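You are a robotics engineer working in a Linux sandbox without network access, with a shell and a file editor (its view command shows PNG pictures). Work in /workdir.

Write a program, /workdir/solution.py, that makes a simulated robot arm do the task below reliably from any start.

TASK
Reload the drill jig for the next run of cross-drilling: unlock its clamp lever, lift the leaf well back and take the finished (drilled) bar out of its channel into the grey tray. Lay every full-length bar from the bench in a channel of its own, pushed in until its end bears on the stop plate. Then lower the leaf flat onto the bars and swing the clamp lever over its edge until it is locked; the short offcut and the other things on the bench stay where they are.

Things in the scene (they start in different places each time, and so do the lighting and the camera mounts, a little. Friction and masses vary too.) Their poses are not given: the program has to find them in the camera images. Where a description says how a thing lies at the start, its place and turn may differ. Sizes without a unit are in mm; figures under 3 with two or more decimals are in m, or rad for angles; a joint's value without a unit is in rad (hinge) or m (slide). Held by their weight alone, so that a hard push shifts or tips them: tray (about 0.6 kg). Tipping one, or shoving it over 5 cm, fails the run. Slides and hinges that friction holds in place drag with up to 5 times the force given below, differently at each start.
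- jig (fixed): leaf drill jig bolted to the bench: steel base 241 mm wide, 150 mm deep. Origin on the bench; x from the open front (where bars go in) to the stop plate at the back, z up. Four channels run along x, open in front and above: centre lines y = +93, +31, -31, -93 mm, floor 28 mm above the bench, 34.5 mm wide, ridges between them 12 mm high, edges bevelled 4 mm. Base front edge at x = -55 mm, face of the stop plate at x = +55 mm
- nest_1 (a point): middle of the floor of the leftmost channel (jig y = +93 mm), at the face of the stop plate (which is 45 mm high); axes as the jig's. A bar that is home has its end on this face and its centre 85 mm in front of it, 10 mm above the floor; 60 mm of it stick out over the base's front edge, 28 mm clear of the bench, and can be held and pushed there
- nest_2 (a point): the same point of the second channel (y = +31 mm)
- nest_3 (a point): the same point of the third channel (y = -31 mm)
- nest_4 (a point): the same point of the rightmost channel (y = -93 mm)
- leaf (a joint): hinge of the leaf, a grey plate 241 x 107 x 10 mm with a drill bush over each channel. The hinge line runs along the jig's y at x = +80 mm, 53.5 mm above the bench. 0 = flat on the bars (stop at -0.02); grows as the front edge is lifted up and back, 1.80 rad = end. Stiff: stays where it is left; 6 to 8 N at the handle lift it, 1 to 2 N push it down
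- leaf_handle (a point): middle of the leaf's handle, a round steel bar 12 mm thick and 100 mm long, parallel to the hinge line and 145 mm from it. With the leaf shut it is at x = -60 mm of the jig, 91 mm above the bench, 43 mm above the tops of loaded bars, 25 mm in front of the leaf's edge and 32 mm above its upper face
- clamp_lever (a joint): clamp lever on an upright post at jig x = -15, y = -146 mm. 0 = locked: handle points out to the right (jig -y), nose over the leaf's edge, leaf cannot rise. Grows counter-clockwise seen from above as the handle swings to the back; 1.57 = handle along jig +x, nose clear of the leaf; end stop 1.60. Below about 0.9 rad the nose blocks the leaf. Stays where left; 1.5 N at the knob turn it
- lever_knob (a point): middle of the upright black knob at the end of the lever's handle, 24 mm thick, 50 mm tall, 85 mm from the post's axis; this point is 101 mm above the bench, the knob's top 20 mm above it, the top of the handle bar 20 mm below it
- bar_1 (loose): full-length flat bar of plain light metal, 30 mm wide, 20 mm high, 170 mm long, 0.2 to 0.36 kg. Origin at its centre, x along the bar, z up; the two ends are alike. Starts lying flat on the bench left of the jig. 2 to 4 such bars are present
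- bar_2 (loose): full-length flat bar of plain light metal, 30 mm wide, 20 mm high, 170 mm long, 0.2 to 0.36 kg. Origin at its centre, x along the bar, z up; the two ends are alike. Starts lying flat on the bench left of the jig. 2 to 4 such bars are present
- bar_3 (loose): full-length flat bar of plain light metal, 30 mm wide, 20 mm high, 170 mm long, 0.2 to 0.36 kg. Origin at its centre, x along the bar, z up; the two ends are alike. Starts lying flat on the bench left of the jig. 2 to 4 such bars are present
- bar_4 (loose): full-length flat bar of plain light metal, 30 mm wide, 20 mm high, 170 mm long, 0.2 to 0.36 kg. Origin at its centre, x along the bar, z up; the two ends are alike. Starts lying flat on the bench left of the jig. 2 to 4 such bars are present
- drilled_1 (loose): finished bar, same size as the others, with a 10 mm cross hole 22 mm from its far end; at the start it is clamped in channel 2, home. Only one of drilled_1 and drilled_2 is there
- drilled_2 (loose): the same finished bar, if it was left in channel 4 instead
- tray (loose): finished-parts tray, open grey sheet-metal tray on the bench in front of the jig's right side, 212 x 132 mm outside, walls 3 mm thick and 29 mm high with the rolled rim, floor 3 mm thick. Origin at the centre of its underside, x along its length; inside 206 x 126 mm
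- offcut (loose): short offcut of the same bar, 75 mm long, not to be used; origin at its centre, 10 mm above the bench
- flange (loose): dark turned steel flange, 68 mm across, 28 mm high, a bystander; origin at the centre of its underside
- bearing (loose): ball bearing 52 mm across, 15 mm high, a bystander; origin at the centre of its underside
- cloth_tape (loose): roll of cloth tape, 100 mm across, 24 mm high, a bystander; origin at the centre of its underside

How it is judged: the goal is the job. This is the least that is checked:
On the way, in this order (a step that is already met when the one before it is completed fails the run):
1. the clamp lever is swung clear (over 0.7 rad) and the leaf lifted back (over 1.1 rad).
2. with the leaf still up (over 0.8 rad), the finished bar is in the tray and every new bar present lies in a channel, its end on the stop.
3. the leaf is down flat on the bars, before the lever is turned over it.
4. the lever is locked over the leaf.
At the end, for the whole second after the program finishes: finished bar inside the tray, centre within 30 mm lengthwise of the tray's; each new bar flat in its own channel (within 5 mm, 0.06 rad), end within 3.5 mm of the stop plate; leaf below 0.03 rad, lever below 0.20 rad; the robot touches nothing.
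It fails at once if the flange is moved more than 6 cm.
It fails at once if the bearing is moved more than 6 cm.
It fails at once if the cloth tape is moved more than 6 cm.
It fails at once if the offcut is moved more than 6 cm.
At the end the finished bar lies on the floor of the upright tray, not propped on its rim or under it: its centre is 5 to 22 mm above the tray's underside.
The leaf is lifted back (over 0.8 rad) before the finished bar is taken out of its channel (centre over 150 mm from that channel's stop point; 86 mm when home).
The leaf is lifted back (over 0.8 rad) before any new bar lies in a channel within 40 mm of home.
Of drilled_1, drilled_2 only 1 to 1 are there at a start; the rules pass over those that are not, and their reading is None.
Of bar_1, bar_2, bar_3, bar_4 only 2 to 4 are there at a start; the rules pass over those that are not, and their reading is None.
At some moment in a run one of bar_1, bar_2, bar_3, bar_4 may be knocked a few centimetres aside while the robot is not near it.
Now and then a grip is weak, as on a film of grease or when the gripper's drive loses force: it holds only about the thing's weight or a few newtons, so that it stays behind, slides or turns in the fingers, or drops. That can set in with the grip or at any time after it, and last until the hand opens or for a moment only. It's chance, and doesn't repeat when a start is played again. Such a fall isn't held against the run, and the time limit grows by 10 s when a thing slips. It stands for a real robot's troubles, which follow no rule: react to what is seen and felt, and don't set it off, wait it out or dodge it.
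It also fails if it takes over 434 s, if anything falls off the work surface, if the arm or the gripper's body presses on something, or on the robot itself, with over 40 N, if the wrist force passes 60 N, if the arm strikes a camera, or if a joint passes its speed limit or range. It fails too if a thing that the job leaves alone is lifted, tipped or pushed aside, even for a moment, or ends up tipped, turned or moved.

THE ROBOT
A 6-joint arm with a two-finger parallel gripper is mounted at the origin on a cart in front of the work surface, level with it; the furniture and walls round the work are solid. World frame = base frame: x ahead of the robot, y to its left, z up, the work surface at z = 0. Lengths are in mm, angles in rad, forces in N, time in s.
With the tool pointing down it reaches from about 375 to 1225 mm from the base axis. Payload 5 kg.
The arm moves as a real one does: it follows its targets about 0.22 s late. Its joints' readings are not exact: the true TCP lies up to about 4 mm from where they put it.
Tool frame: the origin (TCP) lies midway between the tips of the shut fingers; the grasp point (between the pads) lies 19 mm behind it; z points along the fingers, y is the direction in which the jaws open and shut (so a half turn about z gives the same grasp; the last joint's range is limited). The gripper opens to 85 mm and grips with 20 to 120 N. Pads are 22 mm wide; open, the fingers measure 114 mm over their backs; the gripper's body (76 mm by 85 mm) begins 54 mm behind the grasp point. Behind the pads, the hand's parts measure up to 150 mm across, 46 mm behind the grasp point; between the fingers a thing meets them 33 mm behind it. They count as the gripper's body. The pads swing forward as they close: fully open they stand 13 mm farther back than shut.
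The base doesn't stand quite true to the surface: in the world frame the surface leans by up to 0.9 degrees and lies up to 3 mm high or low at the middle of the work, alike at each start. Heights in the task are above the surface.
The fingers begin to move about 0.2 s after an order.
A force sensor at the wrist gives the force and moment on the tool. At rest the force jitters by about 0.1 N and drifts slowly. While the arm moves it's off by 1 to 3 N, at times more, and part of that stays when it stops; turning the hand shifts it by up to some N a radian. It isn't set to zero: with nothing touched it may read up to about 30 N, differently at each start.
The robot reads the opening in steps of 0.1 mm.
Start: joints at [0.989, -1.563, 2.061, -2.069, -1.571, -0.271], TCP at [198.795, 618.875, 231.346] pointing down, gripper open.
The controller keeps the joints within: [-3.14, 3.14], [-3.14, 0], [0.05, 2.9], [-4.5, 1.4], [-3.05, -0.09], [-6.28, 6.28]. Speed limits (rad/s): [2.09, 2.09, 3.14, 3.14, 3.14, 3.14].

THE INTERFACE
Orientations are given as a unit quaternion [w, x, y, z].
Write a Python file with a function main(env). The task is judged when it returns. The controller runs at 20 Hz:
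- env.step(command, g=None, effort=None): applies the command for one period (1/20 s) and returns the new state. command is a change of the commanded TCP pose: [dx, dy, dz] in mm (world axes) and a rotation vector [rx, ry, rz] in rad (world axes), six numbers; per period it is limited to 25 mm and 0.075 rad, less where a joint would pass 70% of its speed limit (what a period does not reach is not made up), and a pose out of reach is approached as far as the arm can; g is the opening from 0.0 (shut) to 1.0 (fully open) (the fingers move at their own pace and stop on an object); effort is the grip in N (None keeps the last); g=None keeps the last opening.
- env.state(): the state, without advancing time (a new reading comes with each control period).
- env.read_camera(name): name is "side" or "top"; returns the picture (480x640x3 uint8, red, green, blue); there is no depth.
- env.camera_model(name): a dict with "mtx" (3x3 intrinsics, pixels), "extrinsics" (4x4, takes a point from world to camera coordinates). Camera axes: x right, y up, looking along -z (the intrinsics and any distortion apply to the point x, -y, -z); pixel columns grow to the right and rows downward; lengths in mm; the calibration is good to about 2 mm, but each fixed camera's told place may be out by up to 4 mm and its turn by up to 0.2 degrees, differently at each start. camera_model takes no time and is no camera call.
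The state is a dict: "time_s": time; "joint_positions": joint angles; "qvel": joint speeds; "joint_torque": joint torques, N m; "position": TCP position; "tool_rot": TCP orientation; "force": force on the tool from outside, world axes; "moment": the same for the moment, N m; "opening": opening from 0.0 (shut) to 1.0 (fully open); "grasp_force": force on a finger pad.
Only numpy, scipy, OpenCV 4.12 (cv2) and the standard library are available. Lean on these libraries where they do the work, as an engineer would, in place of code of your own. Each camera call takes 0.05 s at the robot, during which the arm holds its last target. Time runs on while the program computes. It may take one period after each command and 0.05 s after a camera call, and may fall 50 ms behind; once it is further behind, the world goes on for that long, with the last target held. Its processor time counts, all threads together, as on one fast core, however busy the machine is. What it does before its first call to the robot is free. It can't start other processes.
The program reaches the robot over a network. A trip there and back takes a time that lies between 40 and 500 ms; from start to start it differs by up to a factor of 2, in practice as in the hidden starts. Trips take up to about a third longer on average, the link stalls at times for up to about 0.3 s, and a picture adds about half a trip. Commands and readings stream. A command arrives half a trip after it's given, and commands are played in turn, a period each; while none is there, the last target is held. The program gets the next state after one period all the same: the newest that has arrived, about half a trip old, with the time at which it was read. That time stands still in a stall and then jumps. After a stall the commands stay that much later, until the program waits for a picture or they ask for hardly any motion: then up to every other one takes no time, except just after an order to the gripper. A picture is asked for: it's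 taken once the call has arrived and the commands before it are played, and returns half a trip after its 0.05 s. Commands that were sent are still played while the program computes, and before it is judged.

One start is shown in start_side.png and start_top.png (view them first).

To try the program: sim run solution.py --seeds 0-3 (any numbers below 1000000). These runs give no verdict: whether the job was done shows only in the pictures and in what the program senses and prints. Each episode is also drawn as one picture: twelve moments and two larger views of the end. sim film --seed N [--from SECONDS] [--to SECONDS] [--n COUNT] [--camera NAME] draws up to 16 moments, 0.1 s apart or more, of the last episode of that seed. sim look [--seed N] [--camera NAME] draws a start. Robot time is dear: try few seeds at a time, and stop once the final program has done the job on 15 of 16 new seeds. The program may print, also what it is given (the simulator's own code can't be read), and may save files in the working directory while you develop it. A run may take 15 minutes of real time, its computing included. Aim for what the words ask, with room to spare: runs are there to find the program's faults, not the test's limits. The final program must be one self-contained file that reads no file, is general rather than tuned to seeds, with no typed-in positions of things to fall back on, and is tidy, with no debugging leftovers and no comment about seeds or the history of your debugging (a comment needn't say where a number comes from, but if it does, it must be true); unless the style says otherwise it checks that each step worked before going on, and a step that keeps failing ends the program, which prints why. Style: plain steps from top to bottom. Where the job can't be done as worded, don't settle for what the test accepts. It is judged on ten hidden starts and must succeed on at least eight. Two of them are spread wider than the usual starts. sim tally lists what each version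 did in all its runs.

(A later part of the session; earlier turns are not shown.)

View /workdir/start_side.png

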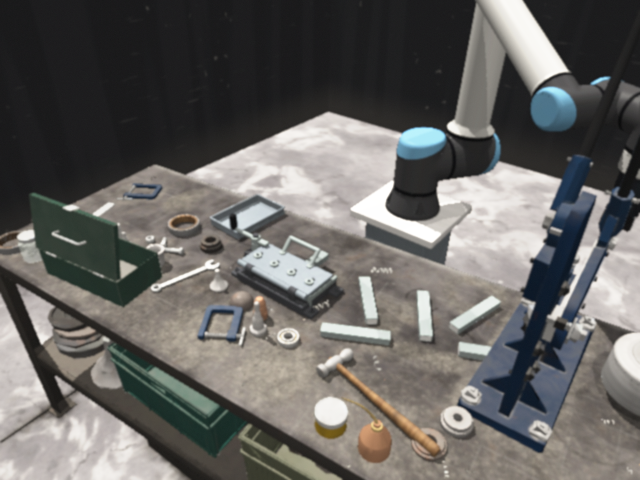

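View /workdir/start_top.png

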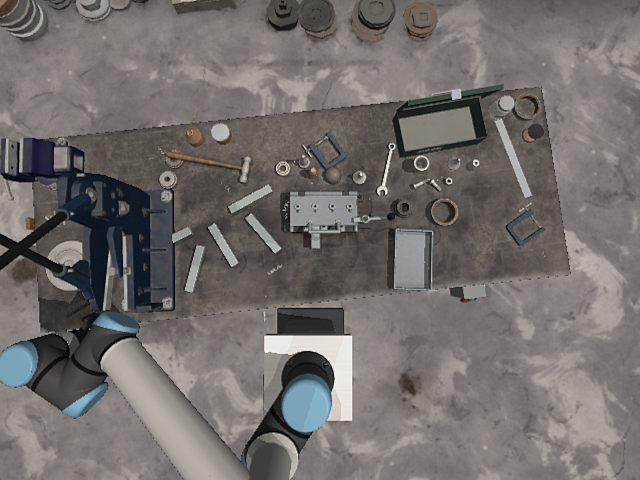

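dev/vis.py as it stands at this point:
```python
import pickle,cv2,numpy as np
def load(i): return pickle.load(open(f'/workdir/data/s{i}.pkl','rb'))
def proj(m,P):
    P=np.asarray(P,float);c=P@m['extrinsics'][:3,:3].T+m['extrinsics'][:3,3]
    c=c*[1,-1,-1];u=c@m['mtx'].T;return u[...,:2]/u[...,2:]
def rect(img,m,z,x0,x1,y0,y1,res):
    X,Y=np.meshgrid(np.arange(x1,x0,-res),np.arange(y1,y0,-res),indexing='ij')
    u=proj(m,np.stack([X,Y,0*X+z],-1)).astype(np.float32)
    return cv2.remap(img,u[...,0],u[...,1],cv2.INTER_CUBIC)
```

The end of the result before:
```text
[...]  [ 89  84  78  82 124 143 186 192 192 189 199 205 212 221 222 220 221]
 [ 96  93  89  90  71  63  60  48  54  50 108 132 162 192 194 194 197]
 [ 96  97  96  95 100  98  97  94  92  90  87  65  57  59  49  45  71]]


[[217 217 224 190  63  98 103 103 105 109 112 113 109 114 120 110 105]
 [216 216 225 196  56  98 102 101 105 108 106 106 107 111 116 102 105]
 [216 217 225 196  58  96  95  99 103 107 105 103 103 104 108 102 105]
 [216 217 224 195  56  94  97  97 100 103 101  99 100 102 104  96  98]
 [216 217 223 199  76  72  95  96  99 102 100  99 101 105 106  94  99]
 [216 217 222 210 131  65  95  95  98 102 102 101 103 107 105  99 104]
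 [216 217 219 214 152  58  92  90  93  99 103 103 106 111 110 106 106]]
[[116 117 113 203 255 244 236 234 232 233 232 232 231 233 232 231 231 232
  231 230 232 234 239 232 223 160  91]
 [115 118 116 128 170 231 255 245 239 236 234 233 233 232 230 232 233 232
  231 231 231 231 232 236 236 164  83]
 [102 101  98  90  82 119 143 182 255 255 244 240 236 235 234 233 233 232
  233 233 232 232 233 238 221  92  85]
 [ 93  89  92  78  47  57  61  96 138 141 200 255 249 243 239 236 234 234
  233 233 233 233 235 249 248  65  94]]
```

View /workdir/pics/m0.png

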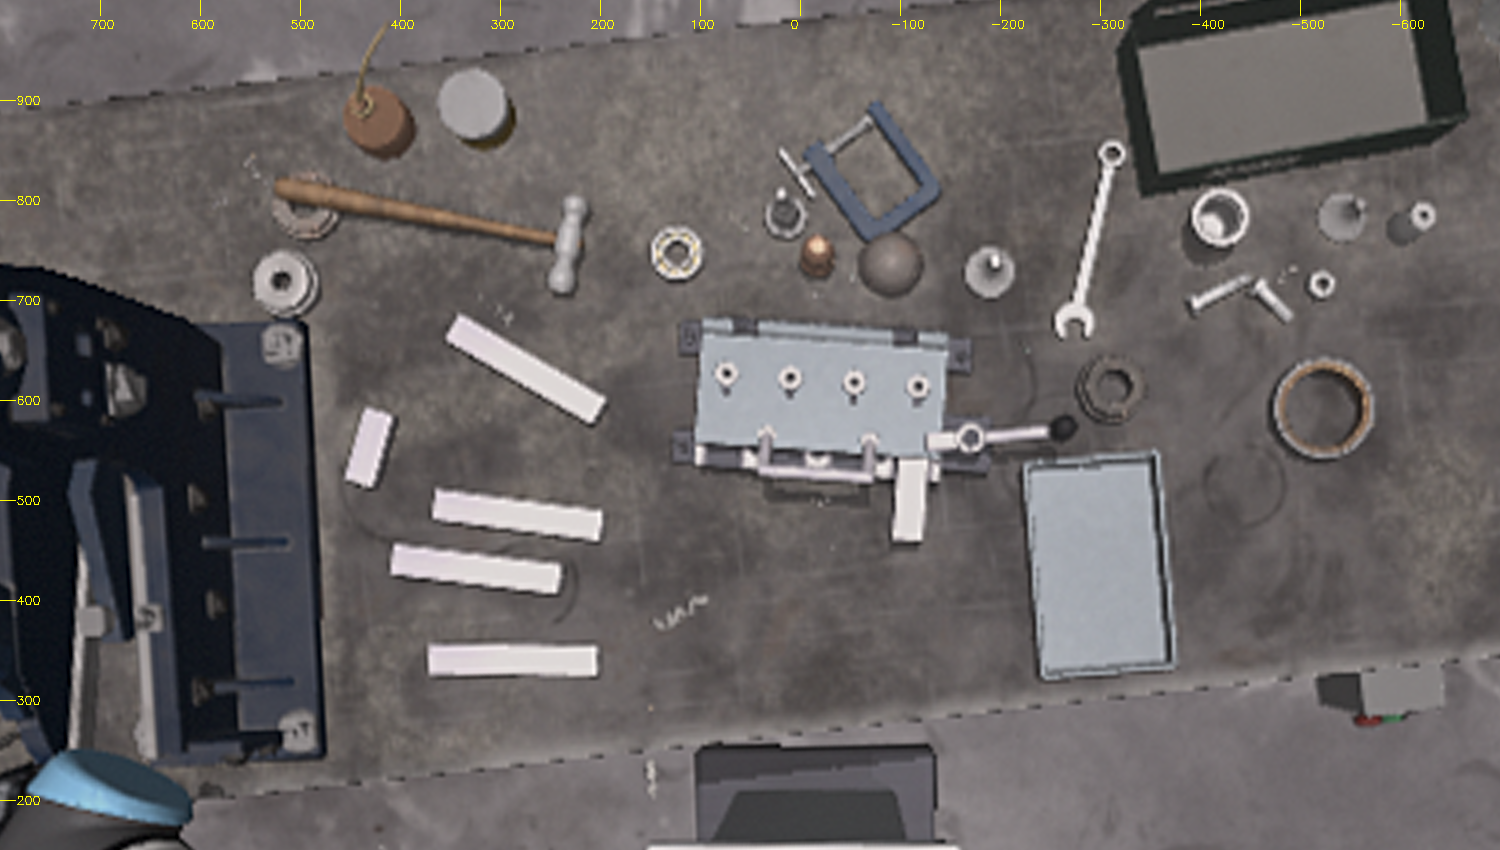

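```bash
cd /workdir; mkdir -p looks; time (for s in $(seq 100 163); do p=$(sim look --seed $s --camera top | awk '{print $2}'); mv $p looks/t$s.png; done); ls looks | wc -l
cat > dev/reg.py <<'E'
import sys;sys.path.insert(0,'/workdir/dev')
from vis import *
import glob
ref=load(6);m=ref['top_m'];K=m['mtx'];E=m['extrinsics']
sift=cv2.SIFT_create(contrastThreshold=0.01)
mask=np.zeros((480,640),np.uint8);mask[120:305,176:560]=255
k0,d0=sift.detectAndCompute(ref['top'],mask)
Ti=np.linalg.inv(E)
def back(u):
    r=np.c_[u,np.ones(len(u))]@np.linalg.inv(K).T*[1,-1,-1]@Ti[:3,:3].T
    return Ti[:3,3]+r*((5-Ti[2,3])/r[:,2:])
F=np.diag([1.,-1,-1])
for f in sorted(glob.glob('looks/t*.png')):
    im=cv2.imread(f)[...,::-1].copy()
    k,d=sift.detectAndCompute(im,None)
    ms=[a for a,b in cv2.BFMatcher().knnMatch(d0,d,2) if a.distance<.8*b.distance]
    P=back(np.array([k0[a.queryIdx].pt for a in ms]));u=np.array([k[a.trainIdx].pt for a in ms])
    ok,r,t,inl=cv2.solvePnPRansac(P,u,K,None,cv2.Rodrigues(F@E[:3,:3])[0],(F@E[:3,3]).reshape(3,1),True,reprojectionError=1.0,iterationsCount=500)
    E2=np.eye(4);E2[:3,:3]=F@cv2.Rodrigues(r)[0];E2[:3,3]=F@t.ravel()
    s=f[7:-4];print(s,len(inl),np.linalg.inv(E2)[:3,3].round(),end=';')
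    pickle.dump({'top':im,'top_m':{'mtx':K,'extrinsics':E2}},open(f'data/s{s}.pkl','wb'))
E
python3 dev/reg.py
python3 - <<'E'
import sys;sys.path.insert(0,'dev')
from vis import *
ims=[rect(load(i)['top'][...,::-1].copy(),load(i)['top_m'],20,230,800,-50,560,2.8) for i in range(100,164)]
cv2.imwrite('pics/m0.png',np.vstack([np.hstack(ims[i:i+8]) for i in range(0,64,8)]))
E
```

View /workdir/pics/m0.png

```text
64
100 263 [ 393.  -13. 1408.];101 327 [ 407.   -6. 1425.];102 190 [ 421.  -24. 1415.];103 166 [ 403.  -51. 1422.];104 213 [ 402.  -31. 1390.];105 276 [ 434.   -9. 1420.];106 149 [ 405.  -45. 1399.];107 226 [ 400.  -34. 1410.];108 218 [ 405.  -25. 1399.];109 146 [ 461.  -23. 1400.];110 86 [ 430.  -31. 1412.];111 137 [ 437.  -24. 1392.];112 170 [ 394.  -24. 1405.];113 305 [ 430.   -8. 1427.];114 240 [ 420.  -23. 1408.];115 210 [ 414.  -23. 1407.];116 211 [ 445.  -37. 1397.];117 157 [ 443.  -33. 1422.];118 209 [ 435.  -30. 1428.];119 222 [ 416.  -29. 1416.];120 234 [ 471.  -28. 1424.];121 173 [ 413.  -11. 1432.];122 176 [ 449.  -24. 1404.];123 91 [ 419.  -19. 1412.];124 156 [ 402.  -35. 1406.];125 226 [ 428.  -34. 1410.];126 230 [ 413.  -16. 1394.];127 203 [ 439.  -24. 1404.];128 192 [ 484.  -33. 1415.];129 338 [ 416.   -6. 1393.];130 258 [ 416.  -14. 1413.];131 205 [ 400.  -24. 1425.];132 248 [ 432.  -14. 1419.];133 193 [ 423.  -17. 1418.];134 151 [ 438.  -27. 1394.];135 129 [ 434.  -26. 1430.];136 261 [ 414.  -39. 1424.];137 298 [ 413.  -21. 1401.];138 220 [ 448.  -22. 1417.];139 168 [ 413.  -27. 1410.];140 221 [ 430.  -40. 1397.];141 107 [ 407.  -19. 1398.];142 280 [ 405.  -35. 1396.];143 169 [ 442.  -27. 1430.];144 212 [ 443.  -17. 1414.];145 199 [ 445.  -27. 1424.];146 140 [ 434.    6. 1431.];147 239 [ 423.  -14. 1406.];148 207 [ 408.  -42. 1419.];149 192 [ 438.  -37. 1414.];150 220 [ 414.  -30. 1411.];151 153 [ 408.  -26. 1401.];152 259 [ 449.  -16. 1405.];153 141 [ 398.  -12. 1397.];154 126 [ 452.  -11. 1420.];155 276 [ 435.  -34. 1397.];156 71 [ 420.   10.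 1410.];157 144 [ 415.  -20. 1415.];158 203 [ 397.  -44. 1410.];159 128 [ 423.  -32. 1420.];160 166 [ 434.  -34. 1431.];161 265 [ 435.  -31. 1406.];162 144 [ 424.   -9. 1425.];163 140 [ 400.  -31. 1399.];

real	4m51.550s
user	0m2.291s
sys	0m0.723s
```

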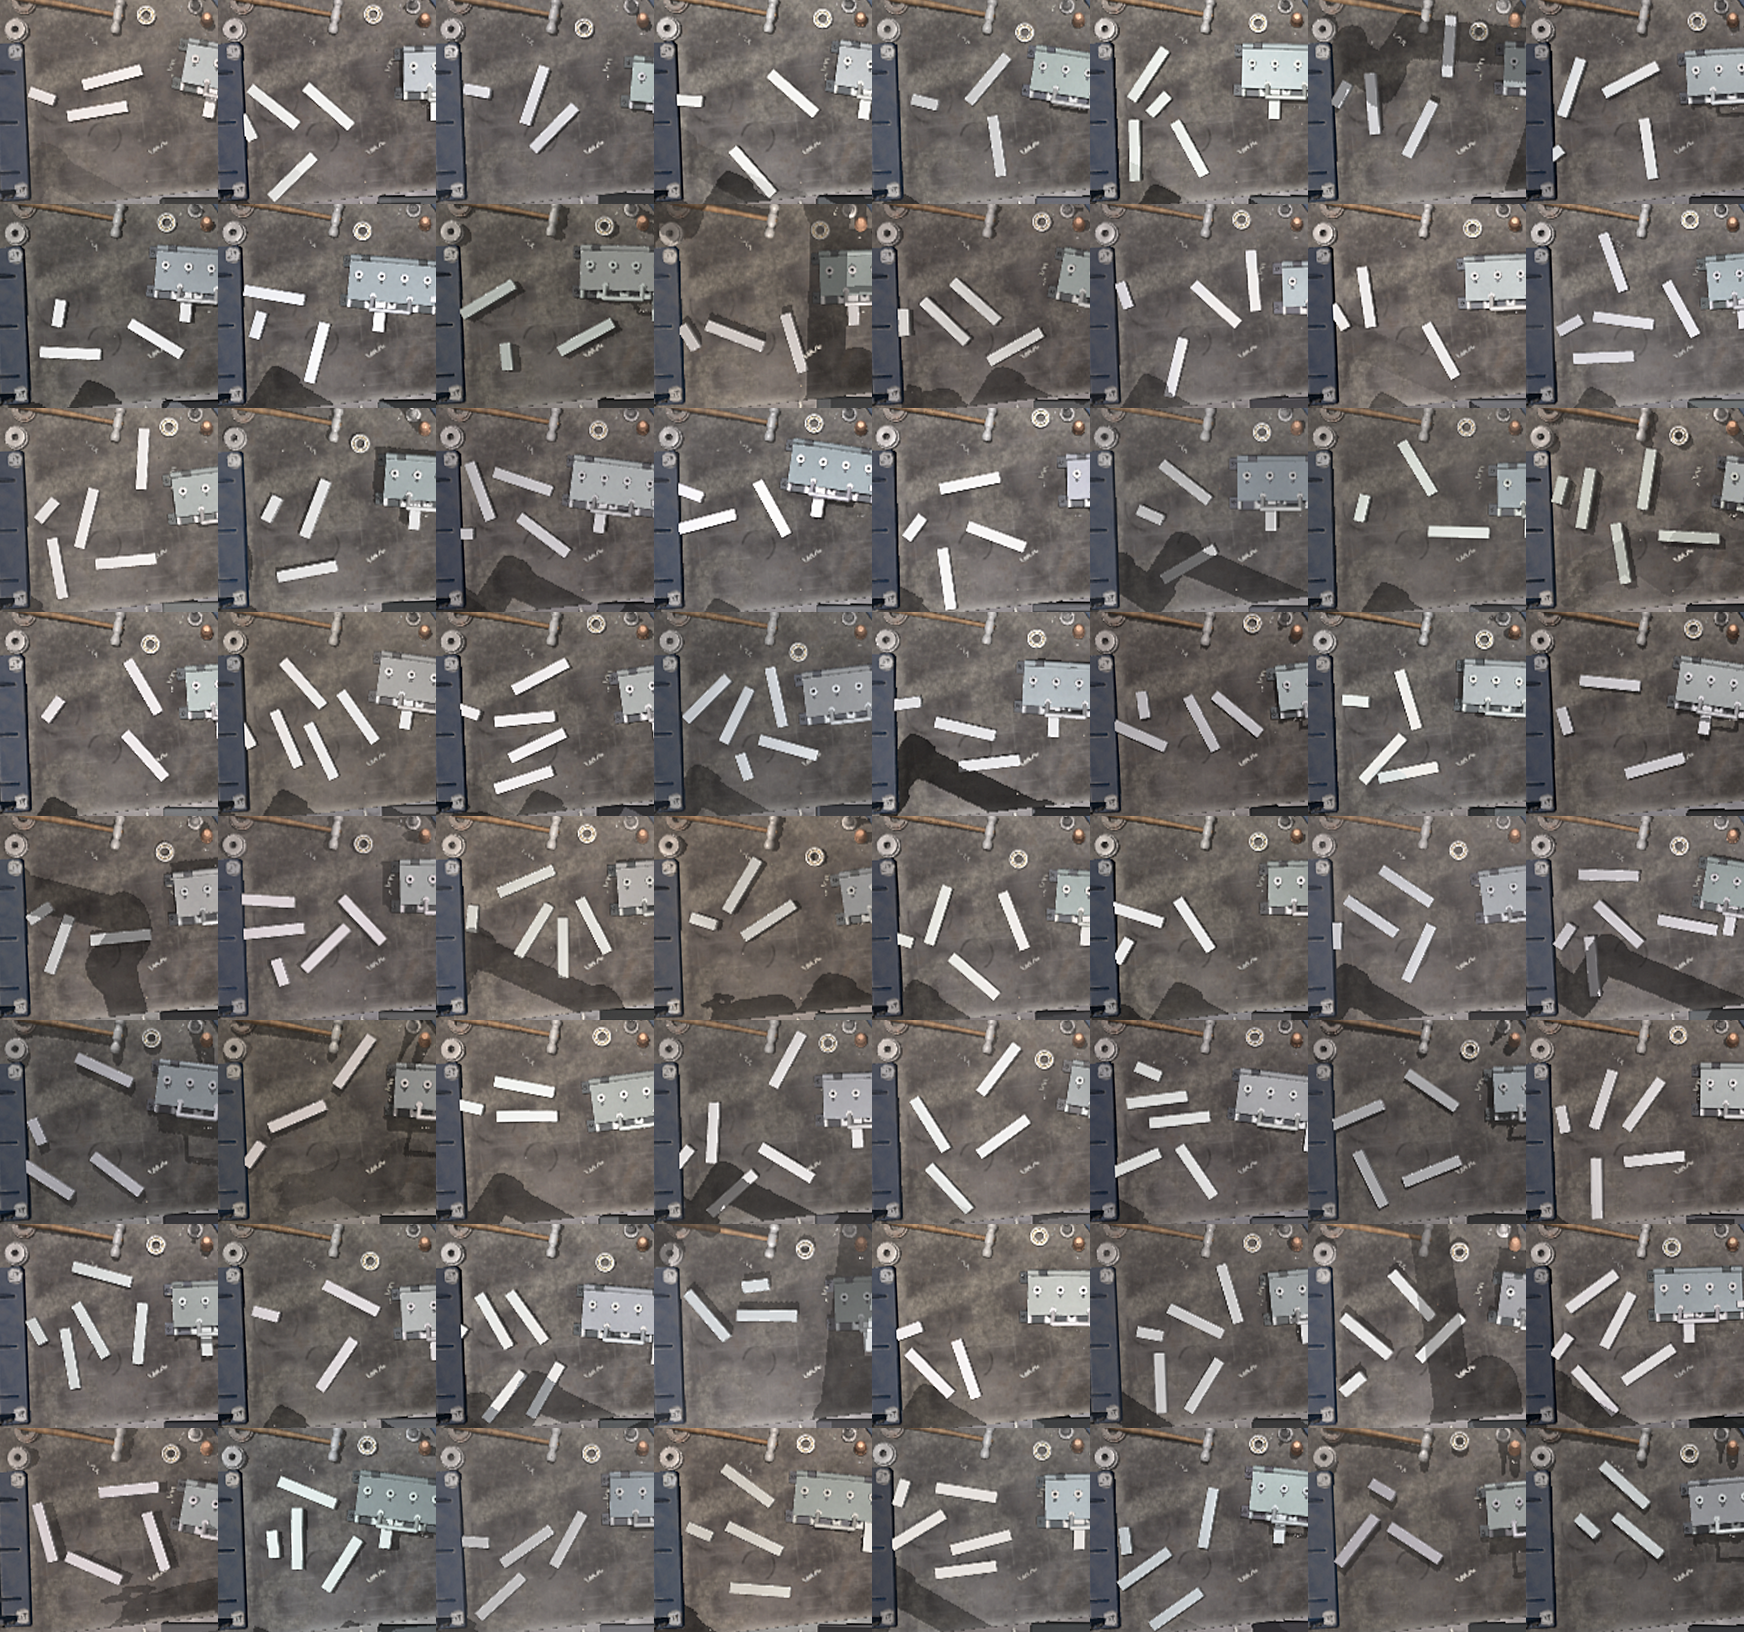

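```bash
cd /workdir; cat > dev/perc.py <<'E'
import cv2
import numpy as np
from scipy import ndimage, optimize

def rot2(a):
    return np.array([[np.cos(a), -np.sin(a)], [np.sin(a), np.cos(a)]])

def edge(a, b, normal):
    a, b = np.array(a, float), np.array(b, float)
    n = max(2, int(np.linalg.norm(b - a) / 3))
    return np.c_[np.linspace(a, b, n), np.tile(normal, (n, 1))]

def box(x0, x1, w):
    h = w / 2
    return np.vstack([edge((x0 + 3, h), (x1 - 3, h), (0, -1)), edge((x0 + 3, -h), (x1 - 3, -h), (0, 1)),
                      edge((x0, 3 - h), (x0, h - 3), (1, 0)), edge((x1, 3 - h), (x1, h - 3), (-1, 0))])

def ring(c, r, sign):
    a = np.linspace(0, 2 * np.pi, 16, endpoint=False)
    n = np.c_[np.cos(a), np.sin(a)]
    return np.c_[c + r * n, -sign * n]

CH = (93., 31., -31., -93.)
BAR = box(-85, 85, 30)
TRAY = box(-106, 106, 132)
JIG = np.vstack([edge((-32, 120.5), (69, 120.5), (0, -1)), edge((-32, -120.5), (69, -120.5), (0, 1)),
                 edge((-35, -117), (-35, 117), (1, 0))]
                + [ring((33, y), 11, 1) for y in CH] + [ring((33, y), 4.5, -1) for y in CH])

class Plan:
    RES = 2.0
    def __init__(self, img, cam, z, area):
        x0, x1, y0, y1 = area
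        self.origin = np.array([x0, y0], float)
        X, Y = np.meshgrid(np.arange(x0, x1, self.RES), np.arange(y0, y1, self.RES), indexing='ij')
        P = np.stack([X, Y, 0 * X + z], -1)
        c = (P @ cam['extrinsics'][:3, :3].T + cam['extrinsics'][:3, 3]) * [1, -1, -1] @ cam['mtx'].T
        u = (c[..., :2] / c[..., 2:]).astype(np.float32)
        self.rgb = cv2.remap(img, u[..., 0], u[..., 1], cv2.INTER_LINEAR).astype(np.float32)
        self.log = np.log(cv2.GaussianBlur(self.rgb.mean(2), (0, 0), 1.0) + 10)
        g = np.array(np.gradient(self.log)) / self.RES
        self.grad = (g / np.sqrt((g ** 2).sum(0) + 0.035 ** 2)).astype(np.float32)
    def sample(self, im, xy):
        return ndimage.map_coordinates(im, ((xy - self.origin) / self.RES).T, order=1, mode='nearest')
    def evidence(self, model, pose):
        R = rot2(pose[2]); p = model[:, :2] @ R.T + pose[:2]; n = model[:, 2:] @ R.T
        return self.sample(self.grad[0], p) * n[:, 0] + self.sample(self.grad[1], p) * n[:, 1]
    def refine(self, model, pose):
        s = np.array([1, 1, .012])
        r = optimize.minimize(lambda d: -self.evidence(model, pose + d * s).mean(), np.zeros(3), method='Nelder-Mead',
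                              options=dict(initial_simplex=np.vstack([np.zeros(3), 2 * np.eye(3)]), xatol=.05, fatol=1e-3))
        return pose + r.x * s, -r.fun
    def search(self, model, angles, count=1, floor=0):
        half = int(np.hypot(*model[:, :2].T).max() / self.RES) + 2
        best = np.full(self.log.shape, -1, np.float32); arg = np.zeros(self.log.shape)
        for a in angles:
            R = rot2(a); ij = np.rint(model[:, :2] @ R.T / self.RES).astype(int) + half; n = model[:, 2:] @ R.T
            sc = 0
            for k in (0, 1):
                ker = np.zeros((2 * half + 1,) * 2, np.float32); np.add.at(ker, tuple(ij.T), n[:, k] / len(model))
                sc = sc + cv2.filter2D(self.grad[k], -1, ker, borderType=cv2.BORDER_CONSTANT)
            arg[sc > best] = a; best = np.maximum(best, sc)
        pk = np.argwhere((best == ndimage.maximum_filter(best, 15)) & (best > floor))
        pk = sorted(pk, key=lambda p: -best[tuple(p)])[:count]
        return sorted((self.refine(model, np.r_[self.origin + p * self.RES, arg[tuple(p)]]) for p in pk), key=lambda r: -r[1])
E
cat > dev/t1.py <<'E'
import sys;sys.path.insert(0,'dev')
from vis import *; from perc import *
import time
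cv2.setNumThreads(1)
acc=0;n=0
for i in list(range(16))+list(range(100,164)):
    d=load(i);t=time.time()
    j=Plan(d['top'],d['top_m'],60,(350,850,-400,350)).search(JIG,np.arange(-.6,.61,.04),3)
    t1=time.time()
    tr=Plan(d['top'],d['top_m'],25,(200,750,-650,0)).search(TRAY,np.arange(-.8,.81,.04),2)
    t2=time.time()
    p=Plan(d['top'],d['top_m'],20,(180,850,-50,600))
    b=p.search(BAR,np.arange(0,np.pi,.05),8,.25)
    print(i,j[0][0].round(2),[round(x[1],2) for x in j],tr[0][0].round(2),[round(x[1],2) for x in tr],[round(x[1],2) for x in b],'%.2f %.2f %.2f'%(t1-t,t2-t1,time.time()-t2))
    if i<16:
        X,Y=np.meshgrid(np.arange(130,-140,-.33),np.arange(170,-270,-.33),indexing='ij')
        P=np.stack([X,Y],-1)@rot2(j[0][0][2]).T+j[0][0][:2]
        u=proj(d['top_m'],np.dstack([P,0*X+60])).astype(np.float32)
        acc=acc+cv2.remap(d['top'],u[...,0],u[...,1],cv2.INTER_CUBIC).astype(float)/16
im=acc[...,::-1].astype(np.uint8).copy()
for x,y,_,_ in JIG: cv2.circle(im,(int((170-y)/.33),int((130-x)/.33)),1,(0,0,255),-1)
cv2.imwrite('pics/m0.png',im)
E
python3 dev/t1.py | sed 's/np.float..//g'
```

View /workdir/pics/m0.png

```text
0 [ 5.7995e+02 -8.2170e+01 -1.9000e-01] [(0.72), (0.41), (0.38)] [ 4.5422e+02 -3.8823e+02 -1.1000e-01] [(0.55), (0.36)] [(0.96), (0.95), (0.95), (0.64), (0.56), (0.52), (0.51), (0.5)] 0.84 1.04 1.51
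1 [5.547e+02 6.313e+01 1.300e-01] [(0.75), (0.48), (0.38)] [ 422. -272.    0.] [(0.6), (0.32)] [(0.94), (0.93), (0.92), (0.75), (0.75), (0.52), (0.51), (0.51)] 0.86 1.15 1.49
2 [ 5.6321e+02 -9.0450e+01 -1.7000e-01] [(0.73), (0.43), (0.36)] [ 4.4262e+02 -3.6674e+02  3.0000e-02] [(0.57), (0.37)] [(0.95), (0.95), (0.88), (0.6), (0.56), (0.53), (0.49), (0.48)] 0.82 1.02 1.49
3 [574.69  19.05   0.  ] [(0.73), (0.37), (0.35)] [ 4.5145e+02 -2.6688e+02  1.4000e-01] [(0.69), (0.39)] [(0.95), (0.94), (0.94), (0.65), (0.63), (0.58), (0.56), (0.51)] 0.83 0.97 1.48
4 [ 5.7911e+02  2.7580e+01 -1.8000e-01] [(0.71), (0.36), (0.34)] [ 4.3168e+02 -2.7103e+02 -4.0000e-02] [(0.66), (0.41)] [(0.95), (0.95), (0.64), (0.57), (0.53), (0.51), (0.48), (0.47)] 0.76 0.95 1.46
5 [ 5.7128e+02  3.4660e+01 -1.0000e-01] [(0.73), (0.41), (0.37)] [ 4.3052e+02 -2.8211e+02  1.0000e-01] [(0.6), (0.31)] [(0.96), (0.95), (0.63), (0.57), (0.51), (0.51), (0.5), (0.48)] 0.76 1.03 1.46
6 [ 5.8214e+02 -2.0450e+01 -6.0000e-02] [(0.76), (0.46), (0.43)] [ 4.4149e+02 -3.0210e+02  8.0000e-02] [(0.66), (0.42)] [(0.95), (0.94), (0.94), (0.94), (0.61), (0.59), (0.55), (0.5)] 0.89 0.99 1.47
7 [ 5.778e+02  5.238e+01 -1.200e-01] [(0.75), (0.46), (0.41)] [ 440. -290.    0.] [(0.68), (0.38)] [(0.96), (0.96), (0.95), (0.95), (0.56), (0.55), (0.49), (0.49)] 0.83 1.00 1.59
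8 [5.6163e+02 1.3070e+01 7.0000e-02] [(0.74), (0.41), (0.37)] [ 4.3232e+02 -3.4378e+02 -2.0000e-02] [(0.61), (0.32)] [(0.95), (0.95), (0.95), (0.64), (0.59), (0.56), (0.51), (0.5)] 0.85 1.08 1.47
9 [ 5.839e+02 -7.153e+01  7.000e-02] [(0.8), (0.45), (0.44)] [ 4.2919e+02 -3.5145e+02  9.0000e-02] [(0.63), (0.5)] [(0.96), (0.95), (0.94), (0.61), (0.56), (0.51), (0.5), (0.5)] 0.81 1.01 1.57
10 [ 5.8411e+02 -9.1620e+01 -1.5000e-01] [(0.7), (0.43), (0.34)] [ 4.3130e+02 -3.6776e+02  1.3000e-01] [(0.54), (0.35)] [(0.94), (0.93), (0.93), (0.57), (0.54), (0.5), (0.48), (0.47)] 0.75 0.95 1.45
11 [ 5.339e+02 -1.215e+01 -1.900e-01] [(0.8), (0.46), (0.44)] [ 4.2560e+02 -3.1573e+02  9.0000e-02] [(0.49), (0.41)] [(0.96), (0.95), (0.95), (0.85), (0.65), (0.58), (0.53), (0.52)] 0.79 0.97 1.41
12 [ 5.6678e+02 -1.6090e+01 -1.4000e-01] [(0.73), (0.44), (0.37)] [ 438. -366.    0.] [(0.72), (0.44)] [(0.95), (0.95), (0.62), (0.56), (0.51), (0.51), (0.48), (0.48)] 0.77 0.95 1.42
13 [ 5.8207e+02 -4.1090e+01 -1.1000e-01] [(0.75), (0.44), (0.4)] [ 4.2963e+02 -3.7926e+02 -4.0000e-02] [(0.65), (0.33)] [(0.95), (0.95), (0.55), (0.55), (0.53), (0.51), (0.5), (0.49)] 0.77 0.99 1.44
14 [ 5.6725e+02 -2.1930e+01  1.0000e-01] [(0.72), (0.39), (0.38)] [ 420. -302.    0.] [(0.53), (0.33)] [(0.94), (0.94), (0.94), (0.93), (0.61), (0.56), (0.52), (0.51)] 0.75 0.93 1.46
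15 [ 5.6388e+02 -1.4050e+01 -1.9000e-01] [(0.73), (0.4), (0.4)] [ 4.3051e+02 -3.3369e+02  1.2000e-01] [(0.62), (0.33)] [(0.94), (0.94), (0.94), (0.59), (0.58), (0.54), (0.49), (0.46)] 0.75 1.03 1.44
100 [ 5.8077e+02 -7.2080e+01 -1.9000e-01] [(0.76), (0.41), (0.41)] [ 444. -386.    0.] [(0.56), (0.4)] [(0.94), (0.94), (0.6), (0.55), (0.5), (0.5), (0.5), (0.48)] 0.83 1.09 1.74
101 [ 5.7924e+02 -8.0280e+01  1.0000e-02] [(0.75), (0.44), (0.37)] [ 4.3322e+02 -3.9218e+02  2.0000e-02] [(0.67), (0.37)] [(0.95), (0.95), (0.95), (0.64), (0.55), (0.52), (0.5), (0.49)] 1.01 1.36 1.63
102 [ 5.4189e+02 -1.0506e+02 -1.0000e-01] [(0.77), (0.44), (0.41)] [ 4.3706e+02 -4.2016e+02  1.3000e-01] [(0.47), (0.39)] [(0.95), (0.95), (0.55), (0.53), (0.5), (0.49), (0.47), (0.47)] 0.88 1.08 1.62
103 [ 5.7904e+02 -7.1130e+01 -1.4000e-01] [(0.73), (0.41), (0.37)] [ 4.5986e+02 -3.7608e+02 -1.3000e-01] [(0.63), (0.39)] [(0.95), (0.95), (0.62), (0.57), (0.51), (0.5), (0.49), (0.48)] 1.19 1.01 2.17
104 [ 5.6467e+02 -8.4500e+00 -1.5000e-01] [(0.75), (0.42), (0.38)] [ 430. -314.    0.] [(0.72), (0.42)] [(0.94), (0.92), (0.61), (0.55), (0.52), (0.51), (0.48), (0.47)] 1.00 1.07 1.78
105 [ 5.8484e+02  1.1610e+01 -2.0000e-02] [(0.74), (0.38), (0.37)] [ 4.4384e+02 -3.4526e+02  1.0000e-02] [(0.67), (0.34)] [(0.95), (0.95), (0.95), (0.73), (0.6), (0.56), (0.51), (0.49)] 0.95 1.02 1.93
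106 [ 5.8714e+02 -1.0952e+02 -3.0000e-02] [(0.68), (0.38), (0.37)] [ 4.4066e+02 -3.8122e+02 -1.3000e-01] [(0.51), (0.39)] [(0.94), (0.93), (0.92), (0.61), (0.56), (0.47), (0.47), (0.47)] 1.14 1.15 1.94
107 [ 5.7203e+02 -1.2850e+01  6.0000e-02] [(0.79), (0.47), (0.45)] [ 4.2832e+02 -3.3161e+02  1.4000e-01] [(0.64), (0.36)] [(0.96), (0.95), (0.95), (0.62), (0.51), (0.48), (0.48), (0.47)] 1.11 1.27 1.72
108 [ 5.848e+02  3.250e+00 -8.000e-02] [(0.77), (0.41), (0.4)] [ 4.3968e+02 -3.3104e+02 -9.0000e-02] [(0.7), (0.43)] [(0.96), (0.95), (0.76), (0.62), (0.57), (0.53), (0.52), (0.49)] 0.85 1.24 1.66
109 [ 5.6005e+02  7.0700e+01 -8.0000e-02] [(0.74), (0.44), (0.4)] [ 4.3258e+02 -2.7629e+02  1.0000e-01] [(0.7), (0.28)] [(0.95), (0.94), (0.62), (0.56), (0.5), (0.49), (0.48), (0.48)] 0.91 1.32 1.87
110 [ 5.913e+02  3.295e+01 -2.000e-02] [(0.79), (0.48), (0.43)] [ 4.3415e+02 -2.6280e+02  4.0000e-02] [(0.55), (0.29)] [(0.95), (0.93), (0.6), (0.56), (0.49), (0.48), (0.48), (0.47)] 1.06 1.49 1.97
111 [ 5.7951e+02 -2.6900e+01  3.0000e-02] [(0.68), (0.38), (0.36)] [ 4.5689e+02 -3.0182e+02  1.3000e-01] [(0.52), (0.39)] [(0.94), (0.92), (0.58), (0.55), (0.51), (0.5), (0.49), (0.48)] 1.02 1.34 1.90
112 [ 5.6523e+02 -8.2560e+01 -1.9000e-01] [(0.73), (0.41), (0.39)] [ 466. -412.    0.] [(0.64), (0.49)] [(0.96), (0.95), (0.95), (0.67), (0.64), (0.59), (0.58), (0.56)] 0.97 1.22 1.82
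113 [ 5.496e+02 -9.956e+01  2.000e-02] [(0.71), (0.39), (0.36)] [ 4.3435e+02 -3.9093e+02  7.0000e-02] [(0.63), (0.41)] [(0.95), (0.95), (0.94), (0.59), (0.56), (0.56), (0.55), (0.53)] 1.00 1.28 1.83
114 [ 5.6748e+02 -3.6800e+00  5.0000e-02] [(0.72), (0.4), (0.35)] [ 4.3308e+02 -2.9454e+02  1.5000e-01] [(0.66), (0.35)] [(0.96), (0.95), (0.59), (0.58), (0.57), (0.51), (0.5), (0.49)] 0.95 1.11 1.82
115 [ 5.7239e+02 -7.0080e+01  9.0000e-02] [(0.76), (0.45), (0.43)] [ 4.3555e+02 -4.0044e+02  5.0000e-02] [(0.59), (0.35)] [(0.96), (0.95), (0.93), (0.92), (0.69), (0.55), (0.55), (0.49)] 0.86 1.04 1.56
116 [ 5.4567e+02 -5.0310e+01  1.4000e-01] [(0.72), (0.44), (0.37)] [ 4.4160e+02 -3.7703e+02 -6.0000e-02] [(0.59), (0.38)] [(0.95), (0.94), (0.94), (0.93), (0.69), (0.55), (0.51), (0.48)] 0.91 1.14 1.65
117 [ 5.7423e+02 -2.7380e+01 -7.0000e-02] [(0.77), (0.44), (0.4)] [ 4.2140e+02 -2.8653e+02  1.0000e-01] [(0.58), (0.37)] [(0.94), (0.94), (0.56), (0.55), (0.51), (0.48), (0.47), (0.46)] 0.82 1.01 1.62
118 [ 5.643e+02  5.933e+01 -1.300e-01] [(0.7), (0.36), (0.34)] [ 4.2388e+02 -2.7813e+02  3.0000e-02] [(0.67), (0.37)] [(0.95), (0.93), (0.93), (0.59), (0.56), (0.56), (0.51), (0.49)] 1.01 1.16 1.60
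119 [ 6.0717e+02  5.7800e+01 -1.5000e-01] [(0.77), (0.44), (0.4)] [ 4.4177e+02 -2.5584e+02 -3.0000e-02] [(0.75), (0.42)] [(0.95), (0.93), (0.63), (0.56), (0.51), (0.49), (0.48), (0.47)] 1.07 1.18 1.62
120 [ 5.8353e+02 -1.0774e+02  3.0000e-02] [(0.73), (0.4), (0.38)] [ 4.3574e+02 -3.8230e+02 -3.0000e-02] [(0.6), (0.38)] [(0.94), (0.93), (0.93), (0.6), (0.56), (0.51), (0.5), (0.49)] 0.87 1.02 1.59
121 [574.91  24.77   0.  ] [(0.7), (0.37), (0.36)] [ 4.4056e+02 -2.7421e+02  3.0000e-02] [(0.57), (0.28)] [(0.94), (0.89), (0.58), (0.55), (0.51), (0.51), (0.49), (0.46)] 0.90 1.04 1.64
122 [555.3 -91.2  -0. ] [(0.73), (0.41), (0.38)] [ 430. -374.    0.] [(0.56), (0.4)] [(0.95), (0.95), (0.59), (0.57), (0.51), (0.48), (0.47), (0.47)] 0.82 1.07 1.58
123 [ 5.5949e+02 -1.1030e+02 -1.4000e-01] [(0.8), (0.45), (0.44)] [ 5.4008e+02 -1.6255e+02 -1.9000e-01] [(0.51), (0.5)] [(0.95), (0.94), (0.94), (0.94), (0.63), (0.59), (0.57), (0.55)] 0.80 1.04 1.60
124 [ 5.6387e+02 -8.4200e+01  6.0000e-02] [(0.74), (0.44), (0.38)] [ 438. -422.    0.] [(0.64), (0.35)] [(0.95), (0.95), (0.66), (0.6), (0.56), (0.52), (0.51), (0.51)] 0.83 1.30 1.96
125 [ 5.8424e+02 -8.5900e+00 -1.4000e-01] [(0.74), (0.4), (0.39)] [ 4.3496e+02 -3.0998e+02 -1.3000e-01] [(0.65), (0.34)] [(0.96), (0.96), (0.96), (0.95), (0.56), (0.49), (0.49), (0.47)] 0.85 1.11 1.50
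126 [ 5.6234e+02 -7.8850e+01  1.4000e-01] [(0.77), (0.44), (0.41)] [ 4.4526e+02 -4.2604e+02 -6.0000e-02] [(0.62), (0.39)] [(0.96), (0.95), (0.95), (0.95), (0.57), (0.56), (0.51), (0.49)] 0.81 1.02 1.61
127 [5.5435e+02 1.4490e+01 1.2000e-01] [(0.69), (0.37), (0.35)] [ 4.5557e+02 -2.7390e+02 -6.0000e-02] [(0.66), (0.33)] [(0.95), (0.94), (0.94), (0.94), (0.55), (0.51), (0.51), (0.5)] 0.84 1.04 1.56
128 [ 5.6838e+02  1.3890e+01 -6.0000e-02] [(0.71), (0.36), (0.36)] [ 4.2783e+02 -2.8951e+02 -7.0000e-02] [(0.57), (0.41)] [(0.93), (0.92), (0.59), (0.57), (0.48), (0.48), (0.46), (0.46)] 1.03 1.17 1.77
129 [ 5.7098e+02 -8.7740e+01  1.2000e-01] [(0.76), (0.44), (0.43)] [ 4.3761e+02 -3.7047e+02  8.0000e-02] [(0.62), (0.43)] [(0.96), (0.95), (0.82), (0.66), (0.56), (0.51), (0.47), (0.47)] 1.05 1.25 2.05
130 [ 5.7124e+02  3.7000e+00 -6.0000e-02] [(0.75), (0.38), (0.36)] [ 440. -270.    0.] [(0.68), (0.38)] [(0.96), (0.95), (0.93), (0.76), (0.66), (0.6), (0.57), (0.56)] 1.00 1.23 1.88
131 [ 5.6894e+02  1.5240e+01 -1.5000e-01] [(0.8), (0.47), (0.42)] [ 4.4119e+02 -3.0433e+02 -1.3000e-01] [(0.55), (0.34)] [(0.95), (0.94), (0.61), (0.57), (0.57), (0.51), (0.5), (0.48)] 1.03 1.16 1.82
132 [ 5.6377e+02 -5.3890e+01  1.1000e-01] [(0.71), (0.42), (0.35)] [ 4.3156e+02 -3.6187e+02 -8.0000e-02] [(0.52), (0.39)] [(0.93), (0.93), (0.79), (0.59), (0.56), (0.51), (0.5), (0.5)] 1.03 1.04 1.54
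133 [ 5.8652e+02 -7.1160e+01  1.0000e-02] [(0.78), (0.45), (0.41)] [ 434. -376.    0.] [(0.57), (0.4)] [(0.96), (0.95), (0.94), (0.8), (0.59), (0.54), (0.52), (0.51)] 0.99 1.44 1.70
134 [ 5.8618e+02 -7.0480e+01  8.0000e-02] [(0.73), (0.47), (0.36)] [ 4.2883e+02 -3.8616e+02 -1.3000e-01] [(0.44), (0.38)] [(0.96), (0.94), (0.93), (0.92), (0.64), (0.62), (0.56), (0.56)] 0.83 1.04 2.08
135 [ 5.7014e+02 -8.8460e+01  1.5000e-01] [(0.73), (0.42), (0.38)] [ 4.3114e+02 -3.5837e+02 -4.0000e-02] [(0.55), (0.37)] [(0.94), (0.94), (0.63), (0.58), (0.57), (0.57), (0.56), (0.51)] 1.00 1.07 1.80
136 [ 5.5278e+02 -7.5720e+01 -7.0000e-02] [(0.75), (0.44), (0.39)] [ 4.3179e+02 -3.4996e+02  3.0000e-02] [(0.56), (0.34)] [(0.95), (0.95), (0.95), (0.56), (0.54), (0.51), (0.5), (0.49)] 0.98 1.33 1.98
137 [ 5.830e+02 -6.041e+01  2.000e-02] [(0.75), (0.45), (0.39)] [ 448. -352.    0.] [(0.59), (0.4)] [(0.96), (0.78), (0.71), (0.67), (0.5), (0.49), (0.49), (0.48)] 1.08 1.31 2.01
138 [ 5.713e+02 -4.926e+01  1.300e-01] [(0.67), (0.42), (0.34)] [ 4.3302e+02 -3.8773e+02 -7.0000e-02] [(0.56), (0.34)] [(0.94), (0.94), (0.93), (0.59), (0.55), (0.49), (0.46), (0.45)] 1.08 1.21 1.96
139 [ 5.7542e+02 -5.4790e+01 -1.7000e-01] [(0.72), (0.4), (0.4)] [ 4.3159e+02 -3.5454e+02 -7.0000e-02] [(0.5), (0.42)] [(0.96), (0.94), (0.93), (0.88), (0.56), (0.55), (0.52), (0.5)] 1.22 1.57 2.46
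140 [ 5.8469e+02  6.7000e-01 -1.2000e-01] [(0.79), (0.46), (0.45)] [ 4.2759e+02 -3.0989e+02 -1.1000e-01] [(0.59), (0.46)] [(0.94), (0.94), (0.81), (0.55), (0.52), (0.51), (0.51), (0.49)] 1.23 1.27 2.25
141 [ 5.8034e+02 -5.4760e+01 -6.0000e-02] [(0.8), (0.51), (0.46)] [ 4.6823e+02 -3.7399e+02 -5.0000e-02] [(0.53), (0.38)] [(0.95), (0.95), (0.64), (0.57), (0.5), (0.49), (0.47), (0.47)] 1.12 1.66 2.78
142 [ 5.5977e+02 -1.8800e+00  1.4000e-01] [(0.72), (0.44), (0.38)] [ 4.4515e+02 -2.7629e+02 -6.0000e-02] [(0.64), (0.35)] [(0.95), (0.94), (0.6), (0.56), (0.52), (0.47), (0.46), (0.46)] 1.41 1.45 2.02
143 [ 5.6133e+02 -3.6040e+01  3.0000e-02] [(0.72), (0.39), (0.38)] [ 4.3427e+02 -3.7612e+02  1.4000e-01] [(0.54), (0.37)] [(0.95), (0.95), (0.95), (0.89), (0.57), (0.51), (0.49), (0.46)] 1.06 1.31 2.07
144 [ 5.7938e+02 -1.0693e+02 -1.6000e-01] [(0.76), (0.45), (0.37)] [ 4.3098e+02 -3.9559e+02 -9.0000e-02] [(0.48), (0.37)] [(0.95), (0.95), (0.95), (0.95), (0.58), (0.55), (0.52), (0.5)] 1.05 1.69 2.14
145 [ 5.6102e+02  2.6110e+01 -1.2000e-01] [(0.74), (0.43), (0.37)] [ 4.2258e+02 -2.6179e+02  2.0000e-02] [(0.65), (0.36)] [(0.95), (0.95), (0.94), (0.75), (0.72), (0.62), (0.52), (0.5)] 1.13 1.39 2.08
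146 [ 5.8054e+02 -8.1290e+01  4.0000e-02] [(0.77), (0.46), (0.43)] [ 4.3002e+02 -3.7783e+02 -1.3000e-01] [(0.55), (0.45)] [(0.94), (0.94), (0.93), (0.8), (0.6), (0.53), (0.49), (0.47)] 1.14 1.40 2.01
147 [587.   -49.46  -0.  ] [(0.76), (0.47), (0.35)] [ 4.2832e+02 -3.9506e+02  1.4000e-01] [(0.66), (0.38)] [(0.95), (0.95), (0.95), (0.94), (0.61), (0.57), (0.56), (0.49)] 1.01 1.07 1.84
148 [ 5.5009e+02 -4.6410e+01  3.0000e-02] [(0.81), (0.47), (0.47)] [ 4.3012e+02 -3.6521e+02  1.1000e-01] [(0.56), (0.38)] [(0.95), (0.94), (0.94), (0.94), (0.6), (0.56), (0.53), (0.5)] 0.88 1.13 1.67
149 [ 5.4017e+02 -7.5190e+01  6.0000e-02] [(0.72), (0.46), (0.38)] [ 4.2875e+02 -3.5955e+02 -8.0000e-02] [(0.56), (0.36)] [(0.95), (0.95), (0.81), (0.59), (0.56), (0.52), (0.5), (0.5)] 0.88 1.07 1.74
150 [ 5.3164e+02  2.7890e+01 -8.0000e-02] [(0.73), (0.41), (0.4)] [ 4.3534e+02 -3.1053e+02  9.0000e-02] [(0.69), (0.32)] [(0.96), (0.95), (0.95), (0.94), (0.67), (0.56), (0.55), (0.47)] 0.95 1.22 1.96
151 [ 5.6228e+02 -6.7750e+01  4.0000e-02] [(0.63), (0.33), (0.33)] [ 4.4090e+02 -3.6864e+02  1.5000e-01] [(0.42), (0.4)] [(0.94), (0.93), (0.54), (0.53), (0.5), (0.46), (0.46), (0.45)] 1.13 1.40 2.12
152 [ 5.7868e+02  1.3500e+00 -1.0000e-02] [(0.74), (0.4), (0.38)] [ 4.6990e+02 -2.6844e+02  4.0000e-02] [(0.63), (0.33)] [(0.96), (0.94), (0.56), (0.52), (0.52), (0.49), (0.48), (0.48)] 1.12 1.37 1.89
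153 [ 5.8463e+02 -6.6830e+01  1.0000e-01] [(0.71), (0.38), (0.38)] [ 4.3159e+02 -3.6745e+02  1.0000e-01] [(0.48), (0.37)] [(0.95), (0.94), (0.94), (0.94), (0.65), (0.59), (0.54), (0.51)] 0.99 1.22 1.87
154 [ 5.6203e+02 -9.5080e+01 -1.2000e-01] [(0.7), (0.42), (0.37)] [ 4.4099e+02 -4.2067e+02  1.1000e-01] [(0.46), (0.39)] [(0.94), (0.94), (0.94), (0.64), (0.57), (0.56), (0.52), (0.49)] 0.83 1.01 1.68
155 [5.8656e+02 7.4850e+01 3.0000e-02] [(0.75), (0.41), (0.38)] [ 4.5677e+02 -2.7191e+02 -9.0000e-02] [(0.65), (0.32)] [(0.96), (0.96), (0.96), (0.95), (0.58), (0.56), (0.52), (0.48)] 0.78 1.01 1.55
156 [ 5.4643e+02 -6.5730e+01 -1.7000e-01] [(0.74), (0.43), (0.36)] [ 4.2341e+02 -3.1298e+02  9.0000e-02] [(0.55), (0.4)] [(0.95), (0.94), (0.94), (0.92), (0.68), (0.56), (0.51), (0.48)] 0.81 1.06 1.48
157 [ 5.764e+02  4.924e+01 -1.300e-01] [(0.77), (0.43), (0.4)] [ 4.5434e+02 -2.6768e+02  1.5000e-01] [(0.56), (0.31)] [(0.96), (0.96), (0.95), (0.62), (0.57), (0.52), (0.51), (0.51)] 0.79 0.98 1.53
158 [ 5.8536e+02 -4.9480e+01  2.0000e-02] [(0.69), (0.43), (0.33)] [ 4.3896e+02 -3.9307e+02 -1.3000e-01] [(0.52), (0.34)] [(0.93), (0.92), (0.92), (0.7), (0.59), (0.53), (0.51), (0.5)] 0.88 1.00 1.55
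159 [ 5.7952e+02  4.4850e+01 -9.0000e-02] [(0.69), (0.42), (0.37)] [ 4.3098e+02 -2.7237e+02  3.0000e-02] [(0.64), (0.36)] [(0.93), (0.93), (0.91), (0.63), (0.57), (0.52), (0.51), (0.51)] 0.82 1.00 1.47
160 [ 5.8023e+02 -4.8850e+01  2.0000e-02] [(0.7), (0.37), (0.33)] [ 4.4129e+02 -3.5751e+02 -8.0000e-02] [(0.7), (0.37)] [(0.93), (0.93), (0.93), (0.93), (0.59), (0.55), (0.47), (0.47)] 0.77 1.00 1.49
161 [ 5.9086e+02 -1.1090e+01 -1.1000e-01] [(0.78), (0.42), (0.4)] [ 4.7624e+02 -3.3688e+02 -1.0000e-02] [(0.65), (0.4)] [(0.95), (0.94), (0.94), (0.66), (0.63), (0.56), (0.52), (0.52)] 0.75 0.94 1.44
162 [ 5.6079e+02 -6.2970e+01  9.0000e-02] [(0.75), (0.46), (0.43)] [ 4.3993e+02 -3.3515e+02 -2.0000e-02] [(0.44), (0.39)] [(0.94), (0.93), (0.57), (0.55), (0.5), (0.48), (0.47), (0.46)] 0.83 0.97 1.42
163 [ 5.6891e+02 -2.3370e+01  9.0000e-02] [(0.8), (0.49), (0.48)] [ 4.2826e+02 -2.9877e+02  9.0000e-02] [(0.48), (0.43)] [(0.96), (0.95), (0.63), (0.56), (0.52), (0.51), (0.48), (0.48)] 0.75 0.98 1.50
```

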